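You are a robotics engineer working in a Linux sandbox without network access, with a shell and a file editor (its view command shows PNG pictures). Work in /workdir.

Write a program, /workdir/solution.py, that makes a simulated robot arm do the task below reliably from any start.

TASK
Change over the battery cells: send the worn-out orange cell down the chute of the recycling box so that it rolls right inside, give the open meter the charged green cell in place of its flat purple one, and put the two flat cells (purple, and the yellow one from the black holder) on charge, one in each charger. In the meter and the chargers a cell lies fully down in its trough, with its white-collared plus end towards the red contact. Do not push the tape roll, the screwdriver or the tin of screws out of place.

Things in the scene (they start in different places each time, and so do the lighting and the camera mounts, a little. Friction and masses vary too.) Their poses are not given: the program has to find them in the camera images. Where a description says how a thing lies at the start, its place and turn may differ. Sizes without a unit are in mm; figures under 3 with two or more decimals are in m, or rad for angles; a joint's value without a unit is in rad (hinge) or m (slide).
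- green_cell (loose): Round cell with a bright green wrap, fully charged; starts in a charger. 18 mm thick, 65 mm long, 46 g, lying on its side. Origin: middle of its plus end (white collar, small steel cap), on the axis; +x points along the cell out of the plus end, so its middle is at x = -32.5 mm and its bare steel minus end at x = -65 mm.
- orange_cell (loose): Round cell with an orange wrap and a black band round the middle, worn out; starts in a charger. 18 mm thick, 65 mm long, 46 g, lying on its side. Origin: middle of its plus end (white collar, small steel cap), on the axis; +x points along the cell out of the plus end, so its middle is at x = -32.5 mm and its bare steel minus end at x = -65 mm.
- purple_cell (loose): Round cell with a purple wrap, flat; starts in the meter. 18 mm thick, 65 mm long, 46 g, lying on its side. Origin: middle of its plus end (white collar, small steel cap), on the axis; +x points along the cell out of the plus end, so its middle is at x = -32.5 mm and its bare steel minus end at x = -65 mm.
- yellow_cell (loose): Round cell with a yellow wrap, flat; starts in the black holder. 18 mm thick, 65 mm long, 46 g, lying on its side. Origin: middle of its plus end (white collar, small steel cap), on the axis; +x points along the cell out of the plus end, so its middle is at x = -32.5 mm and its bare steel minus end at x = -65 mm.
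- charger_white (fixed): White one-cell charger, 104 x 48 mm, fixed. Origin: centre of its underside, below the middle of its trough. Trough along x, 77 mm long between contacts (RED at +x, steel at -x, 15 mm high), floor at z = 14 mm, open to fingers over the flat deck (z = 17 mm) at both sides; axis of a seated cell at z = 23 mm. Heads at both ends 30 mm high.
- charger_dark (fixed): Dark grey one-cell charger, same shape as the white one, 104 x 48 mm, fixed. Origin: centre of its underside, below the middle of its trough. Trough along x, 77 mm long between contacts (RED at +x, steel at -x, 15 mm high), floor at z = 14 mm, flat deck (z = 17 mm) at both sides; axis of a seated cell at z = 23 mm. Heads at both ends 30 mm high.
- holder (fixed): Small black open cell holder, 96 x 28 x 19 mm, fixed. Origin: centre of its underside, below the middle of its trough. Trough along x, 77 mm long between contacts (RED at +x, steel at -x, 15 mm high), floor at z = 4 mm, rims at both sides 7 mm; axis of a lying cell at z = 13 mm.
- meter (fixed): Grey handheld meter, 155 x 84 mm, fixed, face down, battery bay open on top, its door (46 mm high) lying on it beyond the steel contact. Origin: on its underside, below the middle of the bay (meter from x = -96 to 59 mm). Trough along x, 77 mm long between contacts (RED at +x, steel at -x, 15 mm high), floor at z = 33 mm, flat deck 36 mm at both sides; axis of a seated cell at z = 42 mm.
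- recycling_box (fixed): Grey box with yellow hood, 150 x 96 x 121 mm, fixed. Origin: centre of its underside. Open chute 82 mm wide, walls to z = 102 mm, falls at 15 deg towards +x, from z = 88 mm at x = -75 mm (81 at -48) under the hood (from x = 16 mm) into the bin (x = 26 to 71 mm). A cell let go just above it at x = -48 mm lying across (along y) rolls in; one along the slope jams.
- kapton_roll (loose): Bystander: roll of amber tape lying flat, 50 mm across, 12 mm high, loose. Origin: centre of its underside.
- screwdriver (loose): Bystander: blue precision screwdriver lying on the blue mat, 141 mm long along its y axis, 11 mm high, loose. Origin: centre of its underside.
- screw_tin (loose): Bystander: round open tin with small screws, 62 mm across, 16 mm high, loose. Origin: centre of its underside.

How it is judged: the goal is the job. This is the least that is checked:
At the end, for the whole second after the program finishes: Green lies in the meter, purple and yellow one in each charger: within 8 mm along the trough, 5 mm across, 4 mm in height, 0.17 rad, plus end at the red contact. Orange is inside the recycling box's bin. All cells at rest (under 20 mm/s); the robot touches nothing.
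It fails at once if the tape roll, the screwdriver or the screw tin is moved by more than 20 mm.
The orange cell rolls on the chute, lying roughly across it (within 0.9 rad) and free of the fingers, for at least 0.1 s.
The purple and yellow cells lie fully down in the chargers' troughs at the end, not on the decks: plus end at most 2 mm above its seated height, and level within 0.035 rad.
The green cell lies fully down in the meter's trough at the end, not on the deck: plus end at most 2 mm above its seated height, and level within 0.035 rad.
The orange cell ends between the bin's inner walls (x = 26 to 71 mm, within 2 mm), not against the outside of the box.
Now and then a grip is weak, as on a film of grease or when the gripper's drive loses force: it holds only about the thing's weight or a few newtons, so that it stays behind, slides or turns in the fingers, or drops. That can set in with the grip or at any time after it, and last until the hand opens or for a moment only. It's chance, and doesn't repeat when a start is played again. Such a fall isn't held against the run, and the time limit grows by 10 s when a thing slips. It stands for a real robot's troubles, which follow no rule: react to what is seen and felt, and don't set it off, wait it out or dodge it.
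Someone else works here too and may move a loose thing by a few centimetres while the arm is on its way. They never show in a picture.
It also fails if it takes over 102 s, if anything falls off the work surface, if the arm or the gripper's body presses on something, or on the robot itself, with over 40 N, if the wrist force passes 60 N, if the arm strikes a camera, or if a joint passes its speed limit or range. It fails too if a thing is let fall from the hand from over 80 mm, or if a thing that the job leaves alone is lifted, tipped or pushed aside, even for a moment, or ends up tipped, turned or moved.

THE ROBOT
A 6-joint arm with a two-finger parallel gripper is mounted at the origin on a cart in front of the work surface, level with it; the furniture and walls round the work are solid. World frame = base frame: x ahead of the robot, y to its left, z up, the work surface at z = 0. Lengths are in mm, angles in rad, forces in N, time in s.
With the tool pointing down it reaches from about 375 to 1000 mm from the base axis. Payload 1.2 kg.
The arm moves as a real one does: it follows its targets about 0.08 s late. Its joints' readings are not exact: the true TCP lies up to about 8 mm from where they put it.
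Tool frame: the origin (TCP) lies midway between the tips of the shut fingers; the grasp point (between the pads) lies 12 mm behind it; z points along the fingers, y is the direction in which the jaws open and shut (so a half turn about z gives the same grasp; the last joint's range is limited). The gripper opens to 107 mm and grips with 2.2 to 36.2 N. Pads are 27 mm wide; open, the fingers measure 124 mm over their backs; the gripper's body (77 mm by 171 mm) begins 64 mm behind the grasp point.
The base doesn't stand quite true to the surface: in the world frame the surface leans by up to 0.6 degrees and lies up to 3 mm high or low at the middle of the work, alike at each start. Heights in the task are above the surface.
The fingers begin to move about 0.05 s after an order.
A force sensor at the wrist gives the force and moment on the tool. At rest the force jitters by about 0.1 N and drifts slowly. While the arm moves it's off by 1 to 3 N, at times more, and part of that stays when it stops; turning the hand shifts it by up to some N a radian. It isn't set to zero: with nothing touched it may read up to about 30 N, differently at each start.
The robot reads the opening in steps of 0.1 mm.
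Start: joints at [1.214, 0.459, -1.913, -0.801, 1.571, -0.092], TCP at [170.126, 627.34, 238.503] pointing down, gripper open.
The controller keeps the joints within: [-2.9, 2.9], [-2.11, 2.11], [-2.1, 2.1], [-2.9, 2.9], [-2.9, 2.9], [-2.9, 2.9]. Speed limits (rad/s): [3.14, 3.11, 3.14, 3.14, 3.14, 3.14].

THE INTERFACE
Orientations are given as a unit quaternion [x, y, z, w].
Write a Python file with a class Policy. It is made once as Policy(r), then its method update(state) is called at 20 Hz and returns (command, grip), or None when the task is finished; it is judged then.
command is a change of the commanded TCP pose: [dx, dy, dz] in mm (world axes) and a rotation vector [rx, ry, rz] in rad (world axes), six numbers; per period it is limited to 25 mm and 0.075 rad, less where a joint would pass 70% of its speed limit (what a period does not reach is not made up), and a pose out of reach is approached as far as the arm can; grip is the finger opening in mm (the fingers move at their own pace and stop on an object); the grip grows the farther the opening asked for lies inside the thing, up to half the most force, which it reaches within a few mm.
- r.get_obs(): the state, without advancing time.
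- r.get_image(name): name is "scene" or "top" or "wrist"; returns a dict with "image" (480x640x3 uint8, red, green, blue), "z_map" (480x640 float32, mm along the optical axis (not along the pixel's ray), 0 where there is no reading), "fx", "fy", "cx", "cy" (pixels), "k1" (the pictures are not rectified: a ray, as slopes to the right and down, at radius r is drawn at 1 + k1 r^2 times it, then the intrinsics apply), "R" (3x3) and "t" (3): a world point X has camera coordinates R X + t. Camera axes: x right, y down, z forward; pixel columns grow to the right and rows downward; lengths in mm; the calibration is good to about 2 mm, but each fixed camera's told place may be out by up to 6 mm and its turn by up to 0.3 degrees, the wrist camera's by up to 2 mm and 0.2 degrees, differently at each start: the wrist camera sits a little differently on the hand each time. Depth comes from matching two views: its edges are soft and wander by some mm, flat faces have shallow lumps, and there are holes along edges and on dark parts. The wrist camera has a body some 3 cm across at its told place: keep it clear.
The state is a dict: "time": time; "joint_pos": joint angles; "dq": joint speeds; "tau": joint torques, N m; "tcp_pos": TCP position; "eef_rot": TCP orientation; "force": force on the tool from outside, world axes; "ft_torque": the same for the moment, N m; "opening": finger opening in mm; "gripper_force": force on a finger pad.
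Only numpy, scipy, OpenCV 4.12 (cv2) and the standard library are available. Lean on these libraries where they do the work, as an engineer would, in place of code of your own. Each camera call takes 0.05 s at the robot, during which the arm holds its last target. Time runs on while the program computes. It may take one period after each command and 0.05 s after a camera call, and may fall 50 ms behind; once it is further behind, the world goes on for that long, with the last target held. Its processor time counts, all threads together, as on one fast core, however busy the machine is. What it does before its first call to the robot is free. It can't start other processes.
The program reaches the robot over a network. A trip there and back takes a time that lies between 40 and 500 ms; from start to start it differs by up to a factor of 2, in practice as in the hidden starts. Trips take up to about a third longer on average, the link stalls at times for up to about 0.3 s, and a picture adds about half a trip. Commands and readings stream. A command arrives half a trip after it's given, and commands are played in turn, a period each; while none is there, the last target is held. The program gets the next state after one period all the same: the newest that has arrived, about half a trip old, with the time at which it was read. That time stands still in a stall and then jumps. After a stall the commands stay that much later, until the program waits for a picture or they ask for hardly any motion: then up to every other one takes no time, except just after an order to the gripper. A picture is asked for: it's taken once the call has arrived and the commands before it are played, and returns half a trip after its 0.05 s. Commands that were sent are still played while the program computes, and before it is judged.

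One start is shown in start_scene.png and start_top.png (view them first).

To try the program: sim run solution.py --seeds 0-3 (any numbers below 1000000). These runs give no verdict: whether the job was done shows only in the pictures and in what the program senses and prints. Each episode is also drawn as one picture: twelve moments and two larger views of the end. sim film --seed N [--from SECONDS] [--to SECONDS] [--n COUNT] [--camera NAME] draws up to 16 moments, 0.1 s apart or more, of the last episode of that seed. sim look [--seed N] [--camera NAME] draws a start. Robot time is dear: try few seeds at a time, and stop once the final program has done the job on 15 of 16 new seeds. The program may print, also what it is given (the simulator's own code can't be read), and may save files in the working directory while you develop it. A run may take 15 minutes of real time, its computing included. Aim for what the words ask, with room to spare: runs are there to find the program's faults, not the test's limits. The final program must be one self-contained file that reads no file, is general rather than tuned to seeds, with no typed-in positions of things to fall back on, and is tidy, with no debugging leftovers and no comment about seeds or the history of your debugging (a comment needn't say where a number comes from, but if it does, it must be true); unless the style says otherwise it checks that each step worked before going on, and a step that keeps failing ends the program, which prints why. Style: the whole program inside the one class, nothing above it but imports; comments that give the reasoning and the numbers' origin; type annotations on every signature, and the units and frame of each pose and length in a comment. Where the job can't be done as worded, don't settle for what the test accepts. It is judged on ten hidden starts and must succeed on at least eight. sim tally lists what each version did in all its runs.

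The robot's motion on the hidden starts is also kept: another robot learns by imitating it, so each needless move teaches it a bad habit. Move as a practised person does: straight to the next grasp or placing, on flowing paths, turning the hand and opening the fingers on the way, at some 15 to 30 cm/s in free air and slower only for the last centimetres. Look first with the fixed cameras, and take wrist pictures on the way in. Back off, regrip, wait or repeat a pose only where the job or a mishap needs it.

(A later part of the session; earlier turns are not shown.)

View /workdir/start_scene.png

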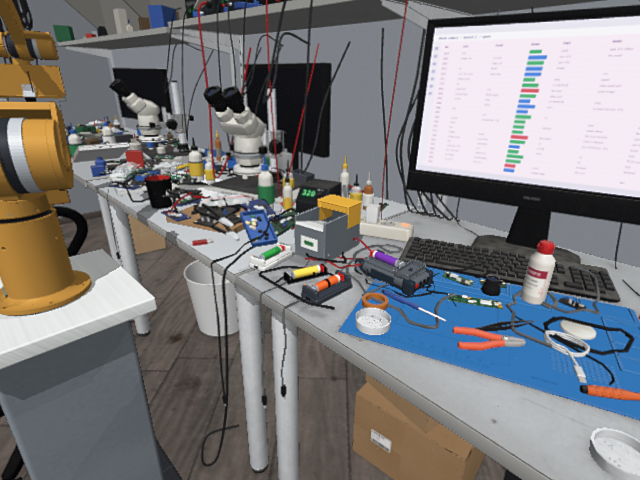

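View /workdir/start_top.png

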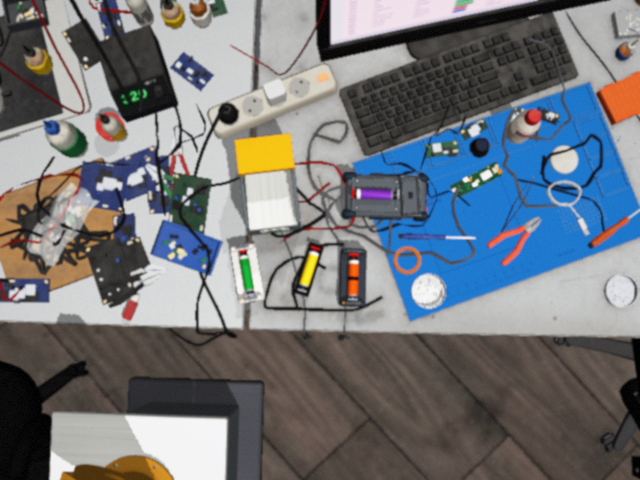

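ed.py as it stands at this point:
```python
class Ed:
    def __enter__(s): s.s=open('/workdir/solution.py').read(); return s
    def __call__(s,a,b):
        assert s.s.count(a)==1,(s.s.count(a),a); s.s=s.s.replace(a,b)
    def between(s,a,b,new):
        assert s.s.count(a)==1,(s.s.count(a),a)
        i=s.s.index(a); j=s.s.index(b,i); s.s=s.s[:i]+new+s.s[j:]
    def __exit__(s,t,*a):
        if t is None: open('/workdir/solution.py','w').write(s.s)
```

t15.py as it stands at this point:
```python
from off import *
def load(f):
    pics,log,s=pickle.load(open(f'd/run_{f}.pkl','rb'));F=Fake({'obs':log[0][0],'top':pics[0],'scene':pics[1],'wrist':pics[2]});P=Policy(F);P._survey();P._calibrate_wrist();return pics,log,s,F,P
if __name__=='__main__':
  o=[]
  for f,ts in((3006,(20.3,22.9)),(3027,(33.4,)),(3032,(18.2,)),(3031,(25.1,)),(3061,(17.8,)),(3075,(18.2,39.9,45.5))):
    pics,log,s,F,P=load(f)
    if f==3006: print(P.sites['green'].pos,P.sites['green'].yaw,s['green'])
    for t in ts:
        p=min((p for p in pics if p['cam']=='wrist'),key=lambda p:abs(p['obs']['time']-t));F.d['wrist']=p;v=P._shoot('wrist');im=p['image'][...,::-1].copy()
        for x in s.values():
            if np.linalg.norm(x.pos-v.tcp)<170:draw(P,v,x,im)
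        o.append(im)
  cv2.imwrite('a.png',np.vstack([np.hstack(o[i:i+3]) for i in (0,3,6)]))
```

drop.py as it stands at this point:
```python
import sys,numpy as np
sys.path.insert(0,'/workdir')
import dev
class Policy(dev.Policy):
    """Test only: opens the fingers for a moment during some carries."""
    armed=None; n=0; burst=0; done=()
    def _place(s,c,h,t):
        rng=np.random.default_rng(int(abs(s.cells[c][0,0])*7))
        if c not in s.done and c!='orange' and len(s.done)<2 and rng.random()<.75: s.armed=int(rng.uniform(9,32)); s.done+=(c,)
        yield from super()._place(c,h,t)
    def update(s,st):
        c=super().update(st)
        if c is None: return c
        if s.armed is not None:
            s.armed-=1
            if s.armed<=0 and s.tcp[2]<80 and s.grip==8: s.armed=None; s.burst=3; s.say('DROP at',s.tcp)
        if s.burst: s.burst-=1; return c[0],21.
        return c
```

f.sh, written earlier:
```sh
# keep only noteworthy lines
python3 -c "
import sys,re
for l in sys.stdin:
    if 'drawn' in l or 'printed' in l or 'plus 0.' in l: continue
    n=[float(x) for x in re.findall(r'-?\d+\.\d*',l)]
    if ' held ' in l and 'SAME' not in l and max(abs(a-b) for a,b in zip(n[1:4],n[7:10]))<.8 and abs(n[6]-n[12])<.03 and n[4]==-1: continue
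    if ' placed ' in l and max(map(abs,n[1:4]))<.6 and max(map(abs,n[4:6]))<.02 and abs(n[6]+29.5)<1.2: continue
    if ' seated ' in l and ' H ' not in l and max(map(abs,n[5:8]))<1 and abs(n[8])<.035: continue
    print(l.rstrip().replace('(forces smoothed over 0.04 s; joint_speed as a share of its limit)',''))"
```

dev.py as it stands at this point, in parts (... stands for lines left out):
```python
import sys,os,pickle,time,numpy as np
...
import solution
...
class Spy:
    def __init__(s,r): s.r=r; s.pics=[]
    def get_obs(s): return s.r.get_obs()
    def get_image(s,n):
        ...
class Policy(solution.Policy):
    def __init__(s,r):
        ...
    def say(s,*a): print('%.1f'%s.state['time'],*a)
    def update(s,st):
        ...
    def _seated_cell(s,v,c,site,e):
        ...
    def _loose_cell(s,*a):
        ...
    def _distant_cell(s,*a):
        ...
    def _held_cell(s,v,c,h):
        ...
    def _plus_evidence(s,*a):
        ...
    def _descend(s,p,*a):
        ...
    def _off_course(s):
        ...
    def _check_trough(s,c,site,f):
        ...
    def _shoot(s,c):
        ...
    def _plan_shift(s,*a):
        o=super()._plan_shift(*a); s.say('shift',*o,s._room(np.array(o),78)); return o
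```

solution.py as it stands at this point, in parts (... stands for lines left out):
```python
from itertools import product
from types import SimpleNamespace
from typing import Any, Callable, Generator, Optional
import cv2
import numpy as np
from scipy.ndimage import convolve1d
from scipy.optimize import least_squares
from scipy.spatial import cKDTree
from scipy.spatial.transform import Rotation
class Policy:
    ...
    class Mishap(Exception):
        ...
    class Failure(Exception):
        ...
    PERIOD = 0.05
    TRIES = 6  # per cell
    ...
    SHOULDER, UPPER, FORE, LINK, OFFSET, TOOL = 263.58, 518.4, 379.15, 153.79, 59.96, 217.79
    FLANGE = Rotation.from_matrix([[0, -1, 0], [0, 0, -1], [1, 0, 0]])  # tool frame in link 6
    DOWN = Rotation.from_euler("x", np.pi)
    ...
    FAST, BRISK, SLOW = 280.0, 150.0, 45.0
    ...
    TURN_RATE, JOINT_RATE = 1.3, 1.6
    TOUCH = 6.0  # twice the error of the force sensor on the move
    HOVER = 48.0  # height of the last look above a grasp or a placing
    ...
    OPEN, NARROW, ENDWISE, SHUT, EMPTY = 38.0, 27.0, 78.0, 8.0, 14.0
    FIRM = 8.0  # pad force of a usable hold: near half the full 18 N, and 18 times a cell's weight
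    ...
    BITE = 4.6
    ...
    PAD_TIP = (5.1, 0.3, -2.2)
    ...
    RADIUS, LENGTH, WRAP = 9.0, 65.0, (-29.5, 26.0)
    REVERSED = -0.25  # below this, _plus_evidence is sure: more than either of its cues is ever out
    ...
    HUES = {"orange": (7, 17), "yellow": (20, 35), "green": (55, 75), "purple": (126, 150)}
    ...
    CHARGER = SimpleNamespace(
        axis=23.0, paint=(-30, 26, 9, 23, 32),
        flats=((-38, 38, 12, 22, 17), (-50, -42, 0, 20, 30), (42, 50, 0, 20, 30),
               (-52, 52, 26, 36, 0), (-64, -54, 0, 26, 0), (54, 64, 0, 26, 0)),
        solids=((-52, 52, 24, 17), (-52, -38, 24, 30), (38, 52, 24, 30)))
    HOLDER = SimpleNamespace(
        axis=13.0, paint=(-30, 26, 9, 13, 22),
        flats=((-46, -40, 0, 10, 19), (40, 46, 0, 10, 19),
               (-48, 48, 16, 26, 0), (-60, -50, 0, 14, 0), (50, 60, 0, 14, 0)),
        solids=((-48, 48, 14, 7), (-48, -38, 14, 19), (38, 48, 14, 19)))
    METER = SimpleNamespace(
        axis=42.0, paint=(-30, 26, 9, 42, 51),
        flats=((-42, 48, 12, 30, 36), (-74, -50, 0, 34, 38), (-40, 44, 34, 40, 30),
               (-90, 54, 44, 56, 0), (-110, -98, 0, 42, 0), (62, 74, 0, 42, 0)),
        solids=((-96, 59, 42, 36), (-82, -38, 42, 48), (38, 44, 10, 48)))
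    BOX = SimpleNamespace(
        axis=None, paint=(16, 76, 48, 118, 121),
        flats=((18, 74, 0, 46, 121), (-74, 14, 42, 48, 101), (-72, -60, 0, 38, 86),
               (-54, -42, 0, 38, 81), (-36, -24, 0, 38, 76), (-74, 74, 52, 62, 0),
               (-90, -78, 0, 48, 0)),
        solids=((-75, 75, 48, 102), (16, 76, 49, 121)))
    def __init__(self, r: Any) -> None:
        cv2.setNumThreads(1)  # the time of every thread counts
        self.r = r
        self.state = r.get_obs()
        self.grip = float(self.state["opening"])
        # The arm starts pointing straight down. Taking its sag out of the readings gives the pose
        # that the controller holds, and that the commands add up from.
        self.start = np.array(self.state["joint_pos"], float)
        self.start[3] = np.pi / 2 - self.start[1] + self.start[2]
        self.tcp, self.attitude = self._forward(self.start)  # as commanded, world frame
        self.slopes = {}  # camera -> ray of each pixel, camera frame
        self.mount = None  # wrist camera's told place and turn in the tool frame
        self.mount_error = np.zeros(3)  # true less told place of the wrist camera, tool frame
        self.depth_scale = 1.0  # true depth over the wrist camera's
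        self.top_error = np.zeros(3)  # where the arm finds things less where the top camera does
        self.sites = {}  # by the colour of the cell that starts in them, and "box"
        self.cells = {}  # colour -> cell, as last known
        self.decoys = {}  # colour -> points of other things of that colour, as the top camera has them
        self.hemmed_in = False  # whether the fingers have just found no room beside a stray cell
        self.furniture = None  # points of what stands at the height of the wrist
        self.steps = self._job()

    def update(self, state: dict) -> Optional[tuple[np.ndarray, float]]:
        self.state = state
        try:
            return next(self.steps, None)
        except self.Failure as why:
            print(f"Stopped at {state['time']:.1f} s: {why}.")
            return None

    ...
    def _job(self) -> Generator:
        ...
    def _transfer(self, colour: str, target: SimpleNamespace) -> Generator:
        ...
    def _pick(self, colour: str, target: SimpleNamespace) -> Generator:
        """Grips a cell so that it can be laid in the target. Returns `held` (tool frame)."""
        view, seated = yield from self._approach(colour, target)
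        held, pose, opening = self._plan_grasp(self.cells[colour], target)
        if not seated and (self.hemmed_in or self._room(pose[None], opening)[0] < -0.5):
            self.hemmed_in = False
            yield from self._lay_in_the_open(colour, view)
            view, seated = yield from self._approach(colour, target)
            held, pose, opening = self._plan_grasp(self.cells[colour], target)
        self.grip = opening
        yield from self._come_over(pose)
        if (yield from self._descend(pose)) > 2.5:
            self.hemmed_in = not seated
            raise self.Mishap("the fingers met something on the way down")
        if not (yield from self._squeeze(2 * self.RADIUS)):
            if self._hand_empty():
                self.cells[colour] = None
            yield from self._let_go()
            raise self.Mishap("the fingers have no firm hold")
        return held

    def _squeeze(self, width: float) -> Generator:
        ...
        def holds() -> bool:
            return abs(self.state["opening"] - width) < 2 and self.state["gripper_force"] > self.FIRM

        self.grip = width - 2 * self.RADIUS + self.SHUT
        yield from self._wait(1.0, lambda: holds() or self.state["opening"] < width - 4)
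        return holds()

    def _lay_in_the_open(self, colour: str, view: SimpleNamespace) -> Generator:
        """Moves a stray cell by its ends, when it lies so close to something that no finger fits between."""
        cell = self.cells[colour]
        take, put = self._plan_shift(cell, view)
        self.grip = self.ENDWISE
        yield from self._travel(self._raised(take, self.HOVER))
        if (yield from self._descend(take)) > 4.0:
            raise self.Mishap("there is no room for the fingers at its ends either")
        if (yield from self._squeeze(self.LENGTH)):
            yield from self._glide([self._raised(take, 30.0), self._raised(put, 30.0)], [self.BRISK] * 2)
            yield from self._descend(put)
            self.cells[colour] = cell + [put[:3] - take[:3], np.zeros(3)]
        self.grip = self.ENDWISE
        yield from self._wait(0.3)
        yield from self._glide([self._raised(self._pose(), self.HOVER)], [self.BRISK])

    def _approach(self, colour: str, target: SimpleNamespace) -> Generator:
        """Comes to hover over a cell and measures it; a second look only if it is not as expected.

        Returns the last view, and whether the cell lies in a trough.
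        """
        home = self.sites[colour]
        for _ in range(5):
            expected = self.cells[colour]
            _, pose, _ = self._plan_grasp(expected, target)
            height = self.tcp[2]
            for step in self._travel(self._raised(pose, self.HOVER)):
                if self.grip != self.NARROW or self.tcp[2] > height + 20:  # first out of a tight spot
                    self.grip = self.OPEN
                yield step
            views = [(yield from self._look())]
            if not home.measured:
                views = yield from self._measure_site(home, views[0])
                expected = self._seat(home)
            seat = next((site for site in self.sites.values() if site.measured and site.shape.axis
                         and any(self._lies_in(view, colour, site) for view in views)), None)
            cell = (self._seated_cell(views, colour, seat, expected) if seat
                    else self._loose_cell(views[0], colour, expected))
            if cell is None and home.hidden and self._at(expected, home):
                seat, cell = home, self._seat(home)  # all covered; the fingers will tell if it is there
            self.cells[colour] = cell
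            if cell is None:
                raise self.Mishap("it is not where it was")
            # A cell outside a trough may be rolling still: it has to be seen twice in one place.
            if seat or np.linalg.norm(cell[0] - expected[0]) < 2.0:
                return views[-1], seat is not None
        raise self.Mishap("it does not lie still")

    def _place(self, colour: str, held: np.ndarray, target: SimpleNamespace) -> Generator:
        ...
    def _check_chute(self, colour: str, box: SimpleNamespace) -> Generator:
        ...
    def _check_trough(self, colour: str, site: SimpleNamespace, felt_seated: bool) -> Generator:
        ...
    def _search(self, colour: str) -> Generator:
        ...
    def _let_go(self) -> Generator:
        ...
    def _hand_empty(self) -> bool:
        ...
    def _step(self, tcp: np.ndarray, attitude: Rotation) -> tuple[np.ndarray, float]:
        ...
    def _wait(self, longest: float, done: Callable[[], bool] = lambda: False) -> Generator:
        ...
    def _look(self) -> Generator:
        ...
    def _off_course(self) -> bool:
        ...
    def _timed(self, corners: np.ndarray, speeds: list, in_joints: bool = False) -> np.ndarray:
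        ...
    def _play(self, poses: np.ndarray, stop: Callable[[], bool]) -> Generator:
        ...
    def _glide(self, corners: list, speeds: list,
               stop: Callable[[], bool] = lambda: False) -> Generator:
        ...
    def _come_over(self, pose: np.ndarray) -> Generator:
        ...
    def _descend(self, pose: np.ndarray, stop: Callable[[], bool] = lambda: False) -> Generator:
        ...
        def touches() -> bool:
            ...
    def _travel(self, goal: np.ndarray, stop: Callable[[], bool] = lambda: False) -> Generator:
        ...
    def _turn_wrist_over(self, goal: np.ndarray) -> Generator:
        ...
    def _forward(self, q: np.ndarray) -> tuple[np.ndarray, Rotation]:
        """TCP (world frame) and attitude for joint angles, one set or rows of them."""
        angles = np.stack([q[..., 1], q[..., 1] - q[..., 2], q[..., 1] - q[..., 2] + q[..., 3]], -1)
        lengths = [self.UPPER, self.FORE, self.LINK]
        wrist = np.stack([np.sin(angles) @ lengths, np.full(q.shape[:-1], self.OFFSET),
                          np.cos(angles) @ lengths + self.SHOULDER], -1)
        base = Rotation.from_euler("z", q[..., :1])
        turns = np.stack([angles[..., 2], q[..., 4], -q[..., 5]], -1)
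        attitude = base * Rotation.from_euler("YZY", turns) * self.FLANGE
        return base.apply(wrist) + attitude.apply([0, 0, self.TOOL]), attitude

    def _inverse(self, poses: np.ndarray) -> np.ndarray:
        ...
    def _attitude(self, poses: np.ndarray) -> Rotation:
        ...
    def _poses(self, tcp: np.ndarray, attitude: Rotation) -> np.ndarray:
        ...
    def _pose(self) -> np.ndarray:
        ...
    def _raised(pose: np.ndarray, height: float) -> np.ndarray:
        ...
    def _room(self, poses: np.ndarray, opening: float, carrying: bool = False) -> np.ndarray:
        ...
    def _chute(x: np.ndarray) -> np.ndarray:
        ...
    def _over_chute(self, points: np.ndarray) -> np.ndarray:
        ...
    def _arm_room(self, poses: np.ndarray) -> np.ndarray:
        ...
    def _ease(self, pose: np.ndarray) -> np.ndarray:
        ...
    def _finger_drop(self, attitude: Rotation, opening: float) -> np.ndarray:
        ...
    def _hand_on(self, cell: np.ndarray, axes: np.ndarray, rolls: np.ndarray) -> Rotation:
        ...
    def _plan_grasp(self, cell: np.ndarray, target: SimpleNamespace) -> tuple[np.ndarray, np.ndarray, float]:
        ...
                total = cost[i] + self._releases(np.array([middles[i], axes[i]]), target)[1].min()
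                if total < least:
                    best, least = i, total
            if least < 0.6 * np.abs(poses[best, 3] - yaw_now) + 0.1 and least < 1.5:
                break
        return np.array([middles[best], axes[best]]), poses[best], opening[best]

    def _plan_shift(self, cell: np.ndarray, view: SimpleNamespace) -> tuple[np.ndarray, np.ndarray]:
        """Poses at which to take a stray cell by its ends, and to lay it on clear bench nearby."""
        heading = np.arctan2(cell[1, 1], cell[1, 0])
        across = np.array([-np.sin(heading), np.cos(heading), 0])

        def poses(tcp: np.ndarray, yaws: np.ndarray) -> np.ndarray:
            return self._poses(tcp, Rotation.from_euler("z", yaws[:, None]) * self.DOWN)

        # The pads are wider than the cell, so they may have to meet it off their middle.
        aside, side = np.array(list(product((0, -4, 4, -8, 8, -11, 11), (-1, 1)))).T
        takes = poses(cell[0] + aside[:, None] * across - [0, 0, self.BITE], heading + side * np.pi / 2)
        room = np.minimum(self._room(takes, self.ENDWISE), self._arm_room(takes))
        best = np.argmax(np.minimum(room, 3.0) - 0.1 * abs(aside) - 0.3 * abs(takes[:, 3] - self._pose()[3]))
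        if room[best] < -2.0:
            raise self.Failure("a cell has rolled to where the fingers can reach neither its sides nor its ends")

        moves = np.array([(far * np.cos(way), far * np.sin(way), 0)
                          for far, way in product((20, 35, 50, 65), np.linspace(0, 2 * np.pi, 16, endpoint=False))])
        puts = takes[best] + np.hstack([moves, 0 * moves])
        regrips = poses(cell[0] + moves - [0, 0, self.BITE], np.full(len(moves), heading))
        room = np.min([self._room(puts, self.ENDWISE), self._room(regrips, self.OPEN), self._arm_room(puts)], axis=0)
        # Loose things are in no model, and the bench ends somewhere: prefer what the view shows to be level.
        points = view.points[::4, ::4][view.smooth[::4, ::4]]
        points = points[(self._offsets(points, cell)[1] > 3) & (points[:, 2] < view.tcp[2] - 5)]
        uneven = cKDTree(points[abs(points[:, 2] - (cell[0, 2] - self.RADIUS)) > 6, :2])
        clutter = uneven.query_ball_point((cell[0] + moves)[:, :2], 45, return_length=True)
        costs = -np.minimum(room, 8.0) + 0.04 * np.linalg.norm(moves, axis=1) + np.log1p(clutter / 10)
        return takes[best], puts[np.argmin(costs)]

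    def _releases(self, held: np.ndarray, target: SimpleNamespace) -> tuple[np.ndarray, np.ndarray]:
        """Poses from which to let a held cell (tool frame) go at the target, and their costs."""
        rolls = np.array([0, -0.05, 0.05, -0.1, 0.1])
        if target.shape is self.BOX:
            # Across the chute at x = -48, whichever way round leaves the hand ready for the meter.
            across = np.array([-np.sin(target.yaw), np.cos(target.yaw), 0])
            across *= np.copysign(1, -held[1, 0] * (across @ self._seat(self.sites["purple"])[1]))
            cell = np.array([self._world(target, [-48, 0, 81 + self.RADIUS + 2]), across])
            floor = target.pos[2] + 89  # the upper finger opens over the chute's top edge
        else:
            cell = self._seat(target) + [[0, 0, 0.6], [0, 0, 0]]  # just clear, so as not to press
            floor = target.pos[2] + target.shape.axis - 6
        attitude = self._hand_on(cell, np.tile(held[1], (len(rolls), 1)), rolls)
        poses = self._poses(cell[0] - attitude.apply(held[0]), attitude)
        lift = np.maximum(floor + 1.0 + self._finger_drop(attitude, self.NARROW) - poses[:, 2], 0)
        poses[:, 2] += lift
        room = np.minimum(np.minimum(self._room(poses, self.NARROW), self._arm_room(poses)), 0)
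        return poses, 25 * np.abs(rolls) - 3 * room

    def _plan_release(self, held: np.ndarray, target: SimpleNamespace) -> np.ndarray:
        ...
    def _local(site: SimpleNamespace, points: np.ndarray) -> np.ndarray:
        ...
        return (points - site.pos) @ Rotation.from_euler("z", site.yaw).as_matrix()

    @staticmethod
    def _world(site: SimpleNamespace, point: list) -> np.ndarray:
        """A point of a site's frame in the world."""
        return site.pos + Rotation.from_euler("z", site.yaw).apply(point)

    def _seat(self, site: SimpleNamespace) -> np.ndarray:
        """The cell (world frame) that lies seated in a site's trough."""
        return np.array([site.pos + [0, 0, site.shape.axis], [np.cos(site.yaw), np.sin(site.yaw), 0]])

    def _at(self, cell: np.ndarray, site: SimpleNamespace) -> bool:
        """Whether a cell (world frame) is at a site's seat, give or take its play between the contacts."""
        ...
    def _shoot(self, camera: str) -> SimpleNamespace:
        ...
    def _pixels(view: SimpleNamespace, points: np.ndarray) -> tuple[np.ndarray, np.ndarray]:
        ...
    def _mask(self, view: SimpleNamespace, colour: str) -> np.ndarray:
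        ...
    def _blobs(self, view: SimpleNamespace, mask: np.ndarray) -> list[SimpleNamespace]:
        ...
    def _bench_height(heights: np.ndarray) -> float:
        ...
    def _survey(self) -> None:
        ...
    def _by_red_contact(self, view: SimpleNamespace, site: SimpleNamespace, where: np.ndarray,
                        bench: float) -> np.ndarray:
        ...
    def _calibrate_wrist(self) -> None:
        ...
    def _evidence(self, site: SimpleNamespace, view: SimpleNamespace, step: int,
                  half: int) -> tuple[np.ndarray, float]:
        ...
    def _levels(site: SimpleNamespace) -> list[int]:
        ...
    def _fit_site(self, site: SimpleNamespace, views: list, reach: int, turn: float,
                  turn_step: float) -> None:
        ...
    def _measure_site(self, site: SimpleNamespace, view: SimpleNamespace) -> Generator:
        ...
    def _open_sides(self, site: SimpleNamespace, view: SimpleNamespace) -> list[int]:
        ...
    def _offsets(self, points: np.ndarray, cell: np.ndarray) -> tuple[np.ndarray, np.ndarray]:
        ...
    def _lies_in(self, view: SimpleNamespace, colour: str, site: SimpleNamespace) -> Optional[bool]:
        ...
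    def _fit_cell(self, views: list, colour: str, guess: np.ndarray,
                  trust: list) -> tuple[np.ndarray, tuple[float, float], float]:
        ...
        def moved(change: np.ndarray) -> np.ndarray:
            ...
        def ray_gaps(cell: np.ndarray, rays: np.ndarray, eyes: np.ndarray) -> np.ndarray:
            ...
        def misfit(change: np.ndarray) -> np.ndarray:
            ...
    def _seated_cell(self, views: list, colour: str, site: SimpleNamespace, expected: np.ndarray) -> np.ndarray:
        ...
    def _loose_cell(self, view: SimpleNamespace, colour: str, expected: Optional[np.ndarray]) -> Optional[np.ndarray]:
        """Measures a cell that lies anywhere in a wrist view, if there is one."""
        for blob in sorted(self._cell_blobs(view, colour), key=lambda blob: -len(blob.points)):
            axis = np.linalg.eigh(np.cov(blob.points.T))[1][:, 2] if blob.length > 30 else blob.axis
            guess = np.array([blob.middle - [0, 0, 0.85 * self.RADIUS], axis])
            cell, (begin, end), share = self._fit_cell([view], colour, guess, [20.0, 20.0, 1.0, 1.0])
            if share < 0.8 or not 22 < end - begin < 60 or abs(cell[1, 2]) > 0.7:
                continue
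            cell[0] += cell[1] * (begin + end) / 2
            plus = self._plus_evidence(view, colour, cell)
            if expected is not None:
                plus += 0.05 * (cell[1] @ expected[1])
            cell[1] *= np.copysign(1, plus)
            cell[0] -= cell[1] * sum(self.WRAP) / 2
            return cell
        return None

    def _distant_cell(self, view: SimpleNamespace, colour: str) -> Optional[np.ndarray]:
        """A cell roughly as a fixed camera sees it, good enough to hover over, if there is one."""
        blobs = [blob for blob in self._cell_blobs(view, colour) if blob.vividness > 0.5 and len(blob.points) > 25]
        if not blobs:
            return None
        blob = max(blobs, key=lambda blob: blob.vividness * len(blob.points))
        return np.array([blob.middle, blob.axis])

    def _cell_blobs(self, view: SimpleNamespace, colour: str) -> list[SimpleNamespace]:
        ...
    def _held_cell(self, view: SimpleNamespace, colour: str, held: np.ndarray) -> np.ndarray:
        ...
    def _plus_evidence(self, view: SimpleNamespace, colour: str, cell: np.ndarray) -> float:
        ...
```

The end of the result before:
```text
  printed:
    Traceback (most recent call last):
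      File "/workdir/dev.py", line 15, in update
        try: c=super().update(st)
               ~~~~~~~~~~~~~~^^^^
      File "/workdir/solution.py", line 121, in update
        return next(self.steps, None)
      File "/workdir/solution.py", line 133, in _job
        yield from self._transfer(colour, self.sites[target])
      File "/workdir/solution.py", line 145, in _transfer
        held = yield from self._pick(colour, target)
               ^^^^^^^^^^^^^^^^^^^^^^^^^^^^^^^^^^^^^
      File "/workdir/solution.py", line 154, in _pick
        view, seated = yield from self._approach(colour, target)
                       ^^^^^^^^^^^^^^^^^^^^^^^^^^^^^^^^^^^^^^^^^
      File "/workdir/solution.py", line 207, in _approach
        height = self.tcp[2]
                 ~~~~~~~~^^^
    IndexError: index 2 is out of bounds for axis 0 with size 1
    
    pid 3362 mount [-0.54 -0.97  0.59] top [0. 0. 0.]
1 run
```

```bash
cd /workdir && python3 - <<'E'
from ed import Ed
with Ed() as rep:
    rep('''        self.tcp, self.attitude = self._forward(self.start)  # as commanded, world frame
''','''        tcp, attitude = self._forward(self.start[None])
        self.tcp, self.attitude = tcp[0], attitude[0]  # as commanded, world frame
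''')
    rep.between('''        """TCP (world frame) and attitude for joint angles, one set''','''        return base.apply(wrist)''','''        """TCP points (world frame) and attitudes for rows of joint angles."""
        angles = np.cumsum(q[:, 1:4] * [1, -1, 1], axis=1)  # of the three links, from the upright
        lengths = [self.UPPER, self.FORE, self.LINK]
        wrist = np.column_stack([np.sin(angles) @ lengths, np.full(len(q), self.OFFSET),
                                 np.cos(angles) @ lengths + self.SHOULDER])
        base = Rotation.from_euler("z", q[:, :1])
        turns = np.column_stack([angles[:, 2], q[:, 4], -q[:, 5]])
        attitude = base * Rotation.from_euler("YZY", turns) * self.FLANGE
''')
E
cat > t18.py <<'E'
from t15 import *
import time
for f,t,col in ((3032,18.2,None),(3031,25.1,None),(3027,33.4,None),(3061,17.8,None),(3075,18.2,None),(3075,39.9,None)):
    pics,log,s,F,P=load(f)
    if f==3032:
        for i in range(3): print(P.update(log[i][0]))
    P.sites=s
    p=min((p for p in pics if p['cam']=='wrist'),key=lambda p:abs(p['obs']['time']-t));F.d['wrist']=p;v=P._shoot('wrist')
    P.state=p['obs'];P.tcp=v.tcp;P.attitude=v.attitude
    for c,tg in (('purple','orange'),('green','purple'),('yellow','green')):
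        k=P._loose_cell(v,c,None)
        if k is None or k[0,2]>12:continue
        t0=time.process_time();h,pose,op=P._plan_grasp(k,s[tg]);t1=time.process_time()
        print(f,c,k.ravel(),'grasp',h[0],pose,op,P._room(pose[None],op),round(t1-t0,3))
        a,b=P._plan_shift(k,v);print('   shift',a,b-a,P._room(np.array([a,b]),78),round(time.process_time()-t1,3))
E
python3 t18.py
```

```text
(array([ 0.05, -0.04, -0.02, -0.  , -0.  , -0.  ]), 106.799)
(array([ 0.26, -0.19, -0.08, -0.  , -0.  , -0.  ]), 38.0)
(array([ 0.69, -0.52, -0.21, -0.  , -0.  , -0.  ]), 38.0)
3032 purple [ 442.75 -403.77    3.62   -0.75   -0.66    0.  ] grasp [18.24  0.   -1.44] [ 456.29 -391.92    0.32    3.86   -0.07    0.08] 27.0 [-0.8] 0.023
   shift [ 442.75 -403.77   -0.98    2.29    0.     -0.  ] [ 13.39 -32.34   0.     0.     0.     0.  ] [16.03  7.59] 0.011
3031 yellow [ 380.63 -383.91    9.33   -0.95    0.31    0.  ] grasp [ 0.01  0.   -4.6 ] [ 380.63 -383.91    4.73    2.83    0.      0.  ] 38.0 [4.53] 0.042
Traceback (most recent call last):
  File "/workdir/t18.py", line 15, in <module>
    a,b=P._plan_shift(k,v);print('   shift',a,b-a,P._room(np.array([a,b]),78),round(time.process_time()-t1,3))
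        ~~~~~~~~~~~~~^^^^^
  File "/workdir/solution.py", line 637, in _plan_shift
    raise self.Failure("a cell has rolled to where the fingers can reach neither its sides nor its ends")
solution.Policy.Failure: a cell has rolled to where the fingers can reach neither its sides nor its ends
```

```bash
cd /workdir && python3 - <<'E'
from ed import Ed
with Ed() as rep:
    rep.between('''        if not seated and (self.hemmed_in''','''        self.grip = opening''','''        room = np.inf if seated else self._room(pose[None], opening)[0]
        shift = self._plan_shift(self.cells[colour], view) if self.hemmed_in or room < -0.5 else None
        self.hemmed_in = False
        if shift:
            yield from self._lay_in_the_open(colour, *shift)
            view, seated = yield from self._approach(colour, target)
            held, pose, opening = self._plan_grasp(self.cells[colour], target)
        elif room < -3.0:
            raise self.Failure(f"the fingers can reach neither the sides nor the ends of the {colour} cell")
''')
    rep('''    def _lay_in_the_open(self, colour: str, view: SimpleNamespace) -> Generator:
        """Moves a stray cell by its ends, when it lies so close to something that no finger fits between."""
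        cell = self.cells[colour]
        take, put = self._plan_shift(cell, view)
''','''    def _lay_in_the_open(self, colour: str, take: np.ndarray, put: np.ndarray) -> Generator:
        """Moves a stray cell by its ends from one pose to another, as no finger fits in at its side."""
''')
    rep("self.cells[colour] = cell + [put[:3] - take[:3], np.zeros(3)]","self.cells[colour][0] += put[:3] - take[:3]")
    rep('''-> tuple[np.ndarray, np.ndarray]:
        """Poses at which to take a stray cell by its ends, and to lay it on clear bench nearby."""''','''-> Optional[tuple[np.ndarray, np.ndarray]]:
        """Poses at which to take a stray cell by its ends and to lay it on clear bench, if there is room."""''')
    rep('''            raise self.Failure("a cell has rolled to where the fingers can reach neither its sides nor its ends")''','''            return None''')
E
sed -i "s/s.say('shift',\*o,s._room(np.array(o),78))/s.say('shift',o)/" dev.py
sed -i "s/a,b=P._plan_shift(k,v)/a,b=P._plan_shift(k,v) or (pose,pose)/" t18.py; python3 t18.py | tail -n +4
sim run drop.py --seeds 121,123 > o1.txt; bash f.sh < o1.txt; sim run dev.py --seeds 105 > o2.txt; bash f.sh < o2.txt
```

```text
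3032 purple [ 442.75 -403.77    3.62   -0.75   -0.66    0.  ] grasp [18.24  0.   -1.44] [ 456.29 -391.92    0.32    3.86   -0.07    0.08] 27.0 [-0.8] 0.048
   shift [ 442.75 -403.77   -0.98    2.29    0.     -0.  ] [ 13.39 -32.34   0.     0.     0.     0.  ] [16.03  7.59] 0.017
3031 yellow [ 380.63 -383.91    9.33   -0.95    0.31    0.  ] grasp [ 0.01  0.   -4.6 ] [ 380.63 -383.91    4.73    2.83    0.      0.  ] 38.0 [4.53] 0.044
   shift [ 380.63 -383.91    4.73    2.83    0.      0.  ] [0. 0. 0. 0. 0. 0.] [23.05 23.05] 0.005
3027 green [ 413.91 -338.8     5.13    0.94    0.35   -0.01] grasp [-10.2    0.    -0.08] [ 404.52 -342.25    3.1     3.49    0.07   -0.18] 27.0 [-2.18] 0.092
   shift [ 412.53 -335.05    0.53    5.06   -0.      0.  ] [60.05 24.87  0.    0.    0.    0.  ] [ 4.93 -1.23] 0.018
3061 purple [ 467.88 -424.59    4.48   -0.94   -0.35    0.01] grasp [ 0.03  0.   -4.6 ] [ 467.88 -424.59   -0.12    3.5    -0.      0.01] 38.0 [20.81] 0.034
   shift [ 467.88 -424.59   -0.12    3.5    -0.      0.01] [0. 0. 0. 0. 0. 0.] [13.72 13.72] 0.004
3061 yellow [ 366.78 -390.7     9.6    -1.     -0.01    0.01] grasp [ 0.05  0.   -4.6 ] [ 366.78 -390.7     5.      3.16   -0.      0.01] 38.0 [4.46] 0.039
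   shift [ 366.78 -390.7     5.      4.73   -0.      0.  ] [  0. -50.   0.   0.   0.   0.] [-1.78 19.65] 0.017
3075 purple [ 376.14 -434.46    6.58    0.11   -0.99    0.06] grasp [-0.28  0.   -4.59] [ 376.14 -434.46    1.98    1.68   -0.06   -0.01] 38.0 [32.21] 0.006
   shift [ 384.09 -433.59    1.98    3.25    0.      0.  ] [20.  0.  0.  0.  0.  0.] [3.37 8.34] 0.018
3075 yellow [321.62 -22.34   6.21  -0.94  -0.34   0.01] grasp [-0.36  0.   -3.23] [321.62 -22.34   2.96   0.34  -0.04   0.1 ] 38.0 [65.6] 0.023
   shift [325.33 -32.69   1.61   1.91   0.    -0.  ] [ 14.14 -14.14   0.     0.     0.     0.  ] [58.84 57.42] 0.013
seed 121: stopped at 31.30 s: the program stopped with an error, or used up its computing time (31.3 s, 0.44 s of it while the program computed)
  peaks : {'wrist_N': 1.18, 'joint_speed': 0.45}
    Traceback (most recent call last):
      File "/workdir/drop.py", line 12, in update
        c=super().update(st)
      File "/workdir/dev.py", line 20, in update
        pickle.dump((s.r.pics,s.log,s.sites),open('/workdir/d/run_%d.pkl'%os.getpid(),'wb')); print('pid',os.getpid(),'mount',s.mount_error,'top',s.top_error)
        ~~~~~~~~~~~^^^^^^^^^^^^^^^^^^^^^^^^^^^^^^^^^^^^^^^^^^^^^^^^^^^^^^^^^^^^^^^^^^^^^^^^^
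    OSError: [Errno 27] File too large
    16.2 DROP at [ 444.87 -174.45   79.67]
    16.8 s, purple cell: it slipped out of the fingers; trying again.
    17.3 loose purple None
    17.3 distant None
    17.3 distant [430.1  -37.06   6.91   0.05   1.     0.  ]
    19.6 loose purple None
    19.6 s, purple cell: it is not where it was; trying again.
    20.2 loose purple None
    20.2 distant None
    20.2 distant None
    21.8 loose purple None
    21.8 distant [423.42 -38.72  34.47   0.1    1.     0.  ]
    23.0 loose purple None
    23.0 s, purple cell: it is not where it was; trying again.
    23.7 loose purple None
    23.7 distant [424.53 -37.18  20.89  -0.14   0.99   0.  ]
    24.3 loose purple None
    24.3 s, purple cell: it is not where it was; trying again.
    25.0 loose purple None
    25.0 distant None
    25.0 distant None
    26.4 loose purple None
    26.4 distant [423.56 -39.05  33.11   0.07   1.     0.  ]
    27.7 loose purple None
    27.7 s, purple cell: it is not where it was; trying again.
    28.4 loose purple None
    28.4 distant None
    28.4 distant None
    29.8 loose purple None
    29.8 distant [424.46 -38.09  25.65   0.09   1.     0.  ]
    31.1 loose purple None
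    31.1 s, purple cell: it is not where it was; trying again.
    Stopped at 31.1 s: the purple cell was not in place after 6 tries.
seed 123: ran (38.68 s, 0.58 s of it while the program computed)
  peaks : {'wrist_N': 19.39, 'joint_speed': 0.45}
    14.8 DROP at [ 523.3  -407.59   77.53]
    15.3 s, purple cell: it slipped out of the fingers; trying again.
    15.8 loose purple [ 439.24 -403.27    4.4    -0.58   -0.82   -0.  ]
    16.7 loose purple [ 439.56 -403.47    4.87   -0.57   -0.82   -0.  ]
    16.7 shift (array([ 439.56, -403.47,    0.27,    2.53,    0.  ,   -0.  ]), array([ 452.95, -435.8 ,    0.27,    2.53,    0.  ,   -0.  ]))
    21.0 down [ 452.95 -435.8     0.27    2.53    0.     -0.  ] left 14.8 dF [-0.07  0.46  0.7 ] room [24.36] [77.71]
    23.5 loose purple [ 429.34 -417.04    4.59   -0.65   -0.76    0.01]
    24.2 loose purple [ 429.14 -417.07    4.61   -0.66   -0.75    0.01]
    34.4 DROP at [ 554.66 -440.03   79.88]
    34.9 down [ 554.46 -440.37   32.61    4.75    0.      0.  ] left 17.4 dF [ 0.71 -0.41  0.22] room [1.75] [14.37]
    36.2 loose green [ 603.52 -431.45    6.42    0.02    1.     -0.  ]
    36.2 s, green cell: it is not down in the trough; trying again.
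    37.2 plus -0.00
    37.2 loose green [ 603.7  -431.31    6.39    0.02    1.     -0.  ]
    37.2 shift None
    Stopped at 37.2 s: the fingers can reach neither the sides nor the ends of the green cell.
    pid 3445 mount [0.04 0.98 0.84] top [-7.38 -7.36 -6.15]
2 run
seed 105: ran (35.61 s, 0.38 s of it while the program computed)
  peaks : {'wrist_N': 3.77, 'joint_speed': 0.5}
    20.5 loose green None
    25.4 held [ 0.   0.  -4.6 -1.   0.   0. ] -> [-2.4  -0.14 -4.96 -1.   -0.    0.04]
    26.6 down [ 547.06 -441.81   32.29    4.71    0.04   -0.  ] left 0.0 dF [1.03 1.45 0.3 ] room [0.7] [10.08]
    33.5 placed yellow [0. 0. 0.] yaw 0.000 pitch 0.000 [0. 0.]
    All four cells are in place after 34.3 s.
    pid 3482 mount [-0.54 -0.97  0.59] top [ -9.45 -11.23   2.88]
1 run
```

```bash
cd /workdir && ls -t pics | head; sim film --seed 123 --from 16.5 --to 24 --n 12 --camera wrist; sim film --seed 121 --from 16 --to 31 --n 12 --camera wrist; df -h . | tail -1; du -sh d
```

```text
film_56_105.png
film_55_123.png
film_55_121.png
film_50_125.png
film_50_124.png
film_50_123.png
film_50_122.png
film_50_121.png
film_50_120.png
film_44_105.png
picture: /workdir/pics/part_0_123.png
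picture: /workdir/pics/part_1_121.png
/dev/vda        252G  3.8G   78G   5% /
1.3G	d
```

View /workdir/pics/part_0_123.png

View /workdir/pics/part_1_121.png

View /workdir/pics/film_56_105.png

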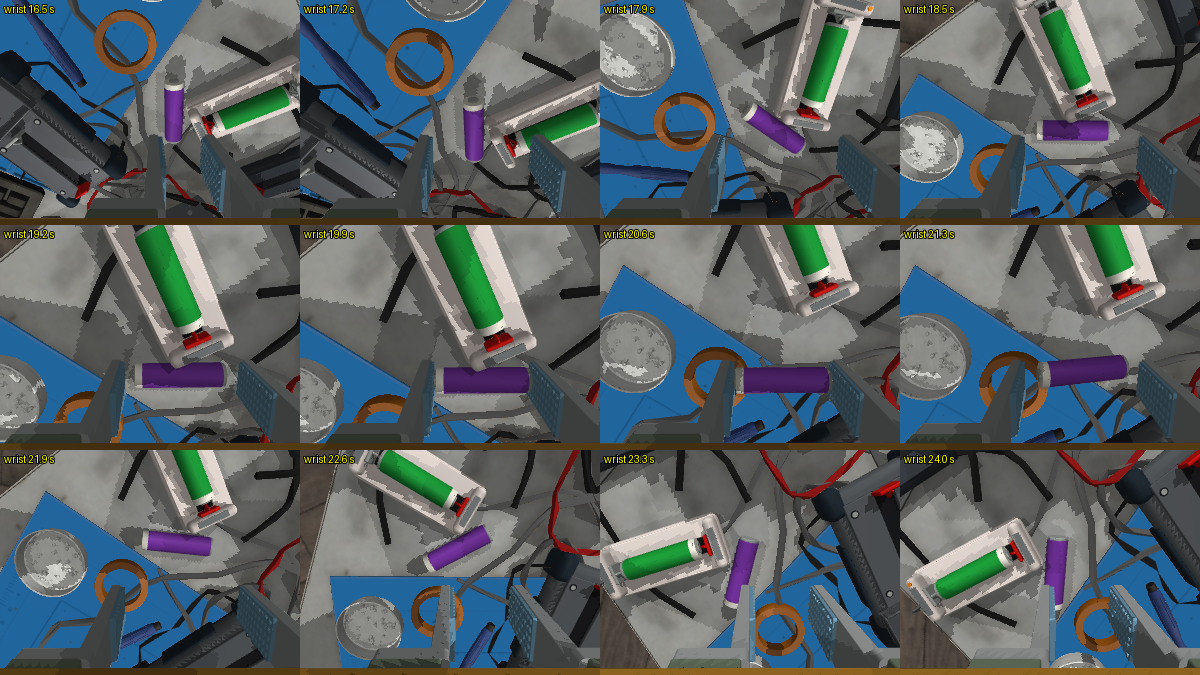

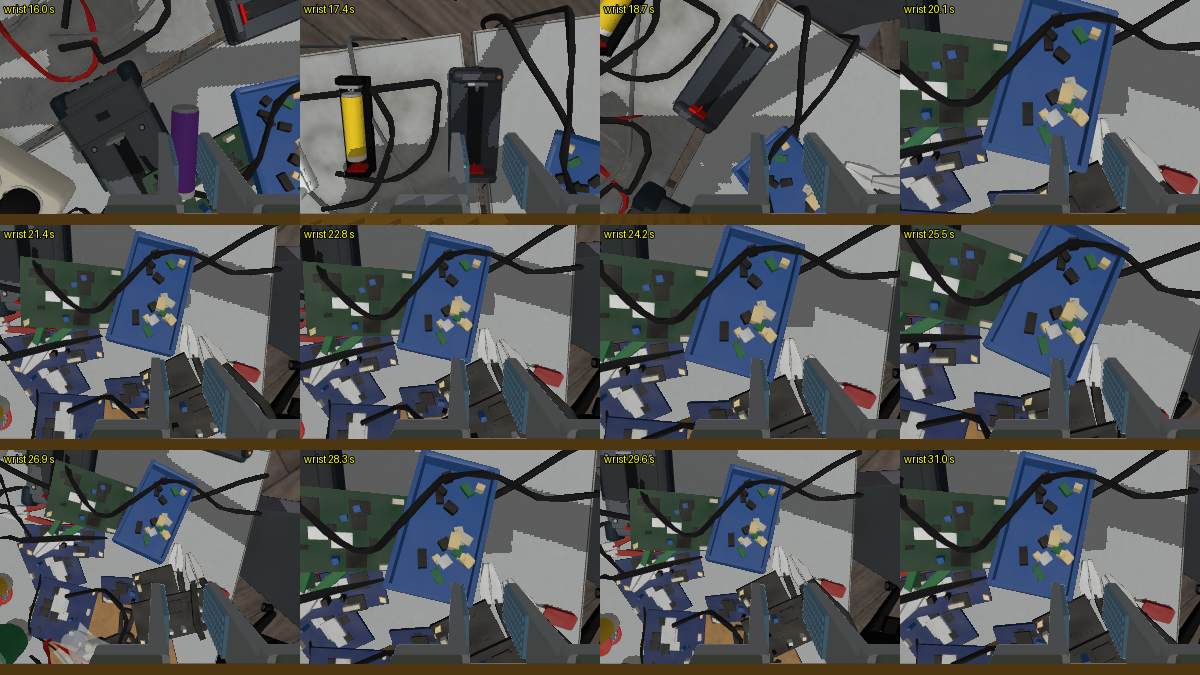

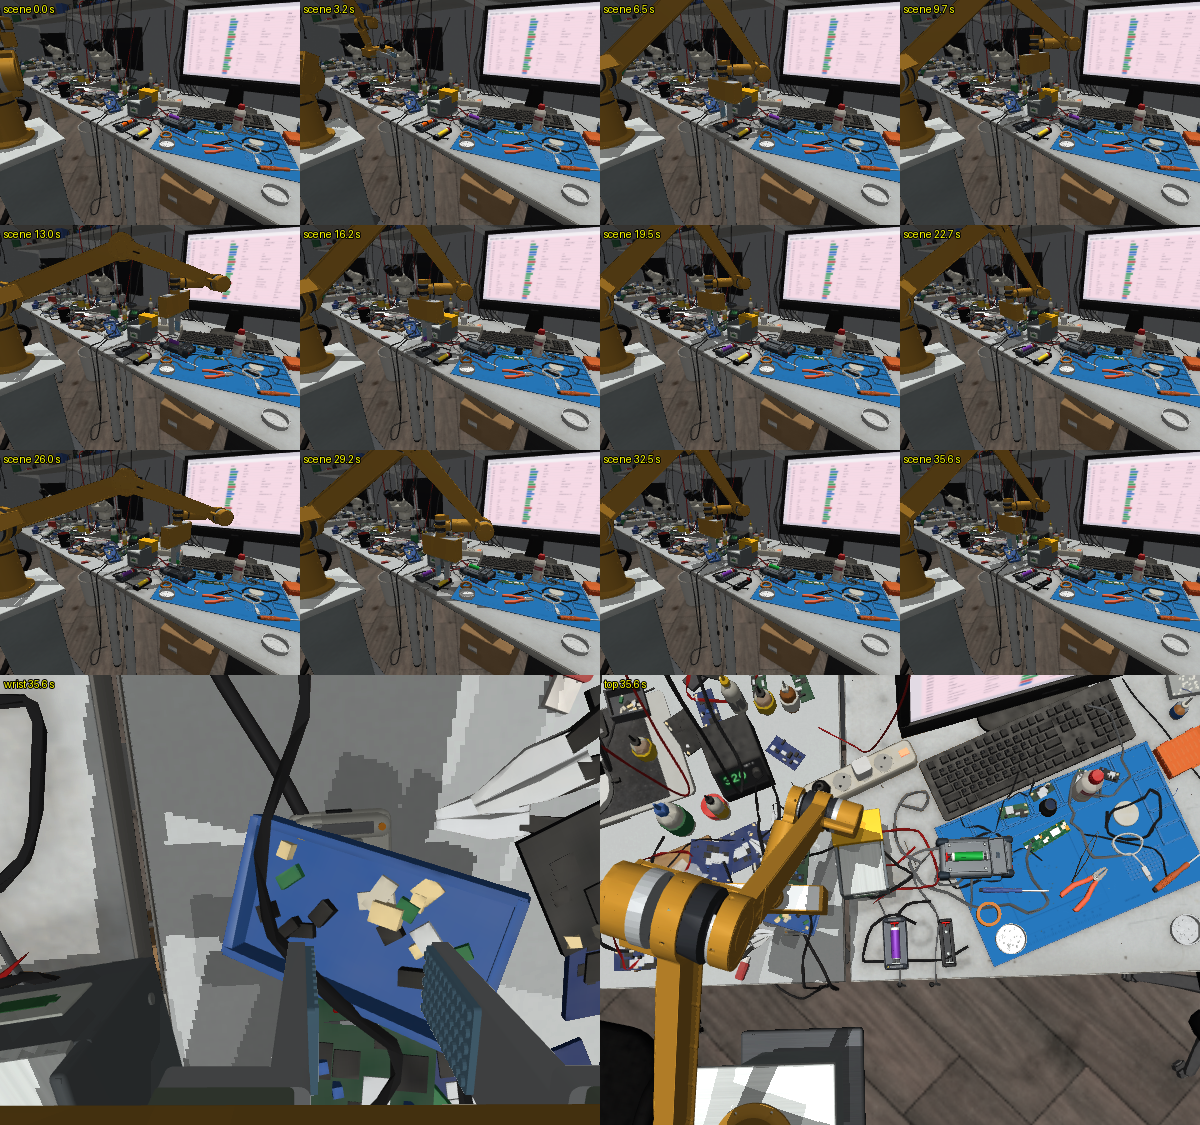

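```bash
cd /workdir && python3 - <<'E'
from ed import Ed
with Ed() as rep:
    rep.between('''        heading = np.arctan2(cell[1, 1], cell[1, 0])
        across = np.array([-np.sin(heading)''','''    def _releases(self''','''        heading = np.arctan2(cell[1, 1], cell[1, 0])
        across = np.array([-np.sin(heading), np.cos(heading), 0])
        # The tape, the tin and the screwdriver are in no model, and the bench has an edge, so
        # whatever the view shows off the bench's level is kept from under the hand.
        points = view.points[::4, ::4][view.smooth[::4, ::4]]
        points = points[(self._offsets(points, cell)[1] > 3) & (points[:, 2] < view.tcp[2] - 5)
                        & (abs(points[:, 2] - self._bench()) > 8)]

        def weigh(tcp: np.ndarray, yaws: np.ndarray, opening: float, margin: float) -> tuple:
            attitude = Rotation.from_euler("z", yaws[:, None]) * self.DOWN
            poses = np.array([self._ease(pose) for pose in self._poses(tcp, attitude)])
            local = abs((points - tcp[:, None]) @ attitude.as_matrix()[..., :2])
            clutter = (local < np.add([13.5, opening / 2 + 8.5], margin)).all(axis=2).sum(axis=1)
            room = self._room(poses, opening)
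            return poses, room, 3 * np.log1p(clutter / 5) - np.minimum(room, margin)

        # The pads are wider than the cell, so they may have to meet it off their middle.
        aside, side = np.array(list(product((0, -4, 4, -8, 8, -11, 11), (-1, 1)))).T
        middle = cell[0] - [0, 0, self.BITE]
        takes, room, costs = weigh(middle + aside[:, None] * across, heading + side * np.pi / 2, self.ENDWISE, 3)
        best = np.argmin(costs + 0.1 * abs(aside) + 0.3 * abs(takes[:, 3] - self._pose()[3]) + 100 * (room < -2))
        if room[best] < -2:
            return None
        moves = np.array([(far * np.cos(way), far * np.sin(way), 0)
                          for far, way in product((20, 40, 65), np.linspace(0, 2 * np.pi, 12, endpoint=False))])
        costs = (weigh(takes[best, :3] + moves, np.full(len(moves), takes[best, 3]), self.ENDWISE, 10)[2]
                 + weigh(middle + moves, np.full(len(moves), heading), self.OPEN, 8)[2])
        move = moves[np.argmin(costs + 0.05 * np.linalg.norm(moves, axis=1))]
        return takes[best], takes[best] + np.r_[move, 0, 0, 0]

''')
    rep('''    def _seat(self, site''','''    def _bench(self) -> float:
        """Height of the bench (world frame) among the sites."""
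        return float(np.median([site.pos[2] for site in self.sites.values()]))

    def _seat(self, site''')
    rep('''            if cell is None and home.hidden and self._at(expected, home):
                seat, cell = home, self._seat(home)  # all covered; the fingers will tell if it is there
''','''            # Where something covers the place, the fingers have to tell whether the cell is there.
            if cell is None and home.hidden and self._at(expected, home):
                seat, cell = home, self._seat(home)
            elif cell is None and views[0].points[self._pixels(views[0], expected[0])][2] > expected[0, 2] + 12:
                cell = expected
''')
    rep('''        return np.array([blob.middle, blob.axis])''','''        # From afar its height is unsure; away from the fixed things it can only be on the bench.
        if all(np.linalg.norm((blob.middle - site.pos)[:2]) > 70 for site in self.sites.values()):
            blob.middle[2] = self._bench() + self.RADIUS
        return np.array([blob.middle, blob.axis])''')
E
python3 t18.py | tail -n +4
python3 - <<'E'
s=open('/workdir/dev.py').read()
s=s.replace("pickle.dump((s.r.pics,","pickle.dump((s.r.pics[:36],")
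open('/workdir/dev.py','w').write(s)
E
cat > t19.py <<'E'
from t15 import *
pics,log,s,F,P=load(3445);P.sites=s
for t,c,tg in ((16.7,'purple','orange'),(37.2,'green','purple')):
    p=min((p for p in pics if p['cam']=='wrist'),key=lambda p:abs(p['obs']['time']-t));F.d['wrist']=p;v=P._shoot('wrist')
    P.state=p['obs'];P.tcp=v.tcp;P.attitude=v.attitude
    k=P._loose_cell(v,c,None);t0=time.process_time();o=P._plan_shift(k,v);print(k.ravel(),o,time.process_time()-t0,P._bench())
    h,pose,op=P._plan_grasp(k,s[tg]);print(pose,op,P._room(pose[None],op),P._local(s['purple'],k[0]))
    im=p['image'][...,::-1].copy()
    for x in s.values():
        if np.linalg.norm(x.pos-v.tcp)<170:draw(P,v,x,im)
    if o:
        r,cc=P._pixels(v,np.array([o[0][:3],o[1][:3]]));cv2.arrowedLine(im,(cc[0],r[0]),(cc[1],r[1]),(0,255,255),2)
    cv2.imwrite(c+'.png',im)
cv2.imwrite('a.png',np.hstack([cv2.imread('purple.png'),cv2.imread('green.png')]))
E
python3 t19.py; rm purple.png green.png
```

View /workdir/a.png

```text
3032 purple [ 442.75 -403.77    3.62   -0.75   -0.66    0.  ] grasp [18.24  0.   -1.44] [ 456.29 -391.92    0.32    3.86   -0.07    0.08] 27.0 [-0.8] 0.032
   shift [ 448.02 -409.79   -0.98    2.29    0.     -0.  ] [34.64 20.    0.    0.    0.    0.  ] [14.86  7.09] 0.14
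3031 yellow [ 380.63 -383.91    9.33   -0.95    0.31    0.  ] grasp [ 0.01  0.   -4.6 ] [ 380.63 -383.91    4.73    2.83    0.      0.  ] 38.0 [4.53] 0.033
   shift [ 380.63 -383.91    4.73    2.83    0.      0.  ] [0. 0. 0. 0. 0. 0.] [23.05 23.05] 0.02
3027 green [ 413.91 -338.8     5.13    0.94    0.35   -0.01] grasp [-10.2    0.    -0.08] [ 404.52 -342.25    3.1     3.49    0.07   -0.18] 27.0 [-2.18] 0.045
   shift [ 413.91 -338.8     0.53    5.06   -0.      0.  ] [32.5  56.29  0.    0.    0.    0.  ] [ 1.02 -4.37] 0.151
3061 purple [ 467.88 -424.59    4.48   -0.94   -0.35    0.01] grasp [ 0.03  0.   -4.6 ] [ 467.88 -424.59   -0.12    3.5    -0.      0.01] 38.0 [20.81] 0.019
   shift [ 467.88 -424.59   -0.12    3.5    -0.      0.01] [0. 0. 0. 0. 0. 0.] [13.72 13.72] 0.015
3061 yellow [ 366.78 -390.7     9.6    -1.     -0.01    0.01] grasp [ 0.05  0.   -4.6 ] [ 366.78 -390.7     5.      3.16   -0.      0.01] 38.0 [4.46] 0.022
   shift [ 366.66 -382.7     5.      4.73   -0.      0.  ] [-32.5  -56.29   0.     0.     0.     0.  ] [-1.78 19.76] 0.083
3075 purple [ 376.14 -434.46    6.58    0.11   -0.99    0.06] grasp [-0.28  0.   -4.59] [ 376.14 -434.46    1.98    1.68   -0.06   -0.01] 38.0 [32.21] 0.003
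   shift [ 384.09 -433.59    1.98    3.25    0.      0.  ] [-65.   0.   0.   0.   0.   0.] [ 3.37 14.75] 0.095
3075 yellow [321.62 -22.34   6.21  -0.94  -0.34   0.01] grasp [-0.36  0.   -3.23] [321.62 -22.34   2.96   0.34  -0.04   0.1 ] 38.0 [65.6] 0.014
   shift [325.33 -32.69   1.61   1.91   0.    -0.  ] [-20.   0.   0.   0.   0.   0.] [58.84 58.68] 0.039
[ 439.56 -403.47    4.87   -0.57   -0.82   -0.  ] (array([ 442.83, -405.76,    0.27,    2.53,    0.  ,   -0.  ]), array([ 477.48, -385.76,    0.27,    2.53,    0.  ,   -0.  ])) 0.08450255800000006 -4.027066817427038
[ 429.23 -418.2     4.47    4.1     0.26   -0.19] 27.0 [-4.53] [ 40.69 113.7   10.36]
[ 603.61 -434.81    6.4    -0.02   -1.      0.  ] None 0.01749769599999995 -4.027066817427038
[ 604.04 -416.82    1.76    4.69   -0.      0.  ] 27.0 [-14.88] [  3.43 -49.11  11.89]
```

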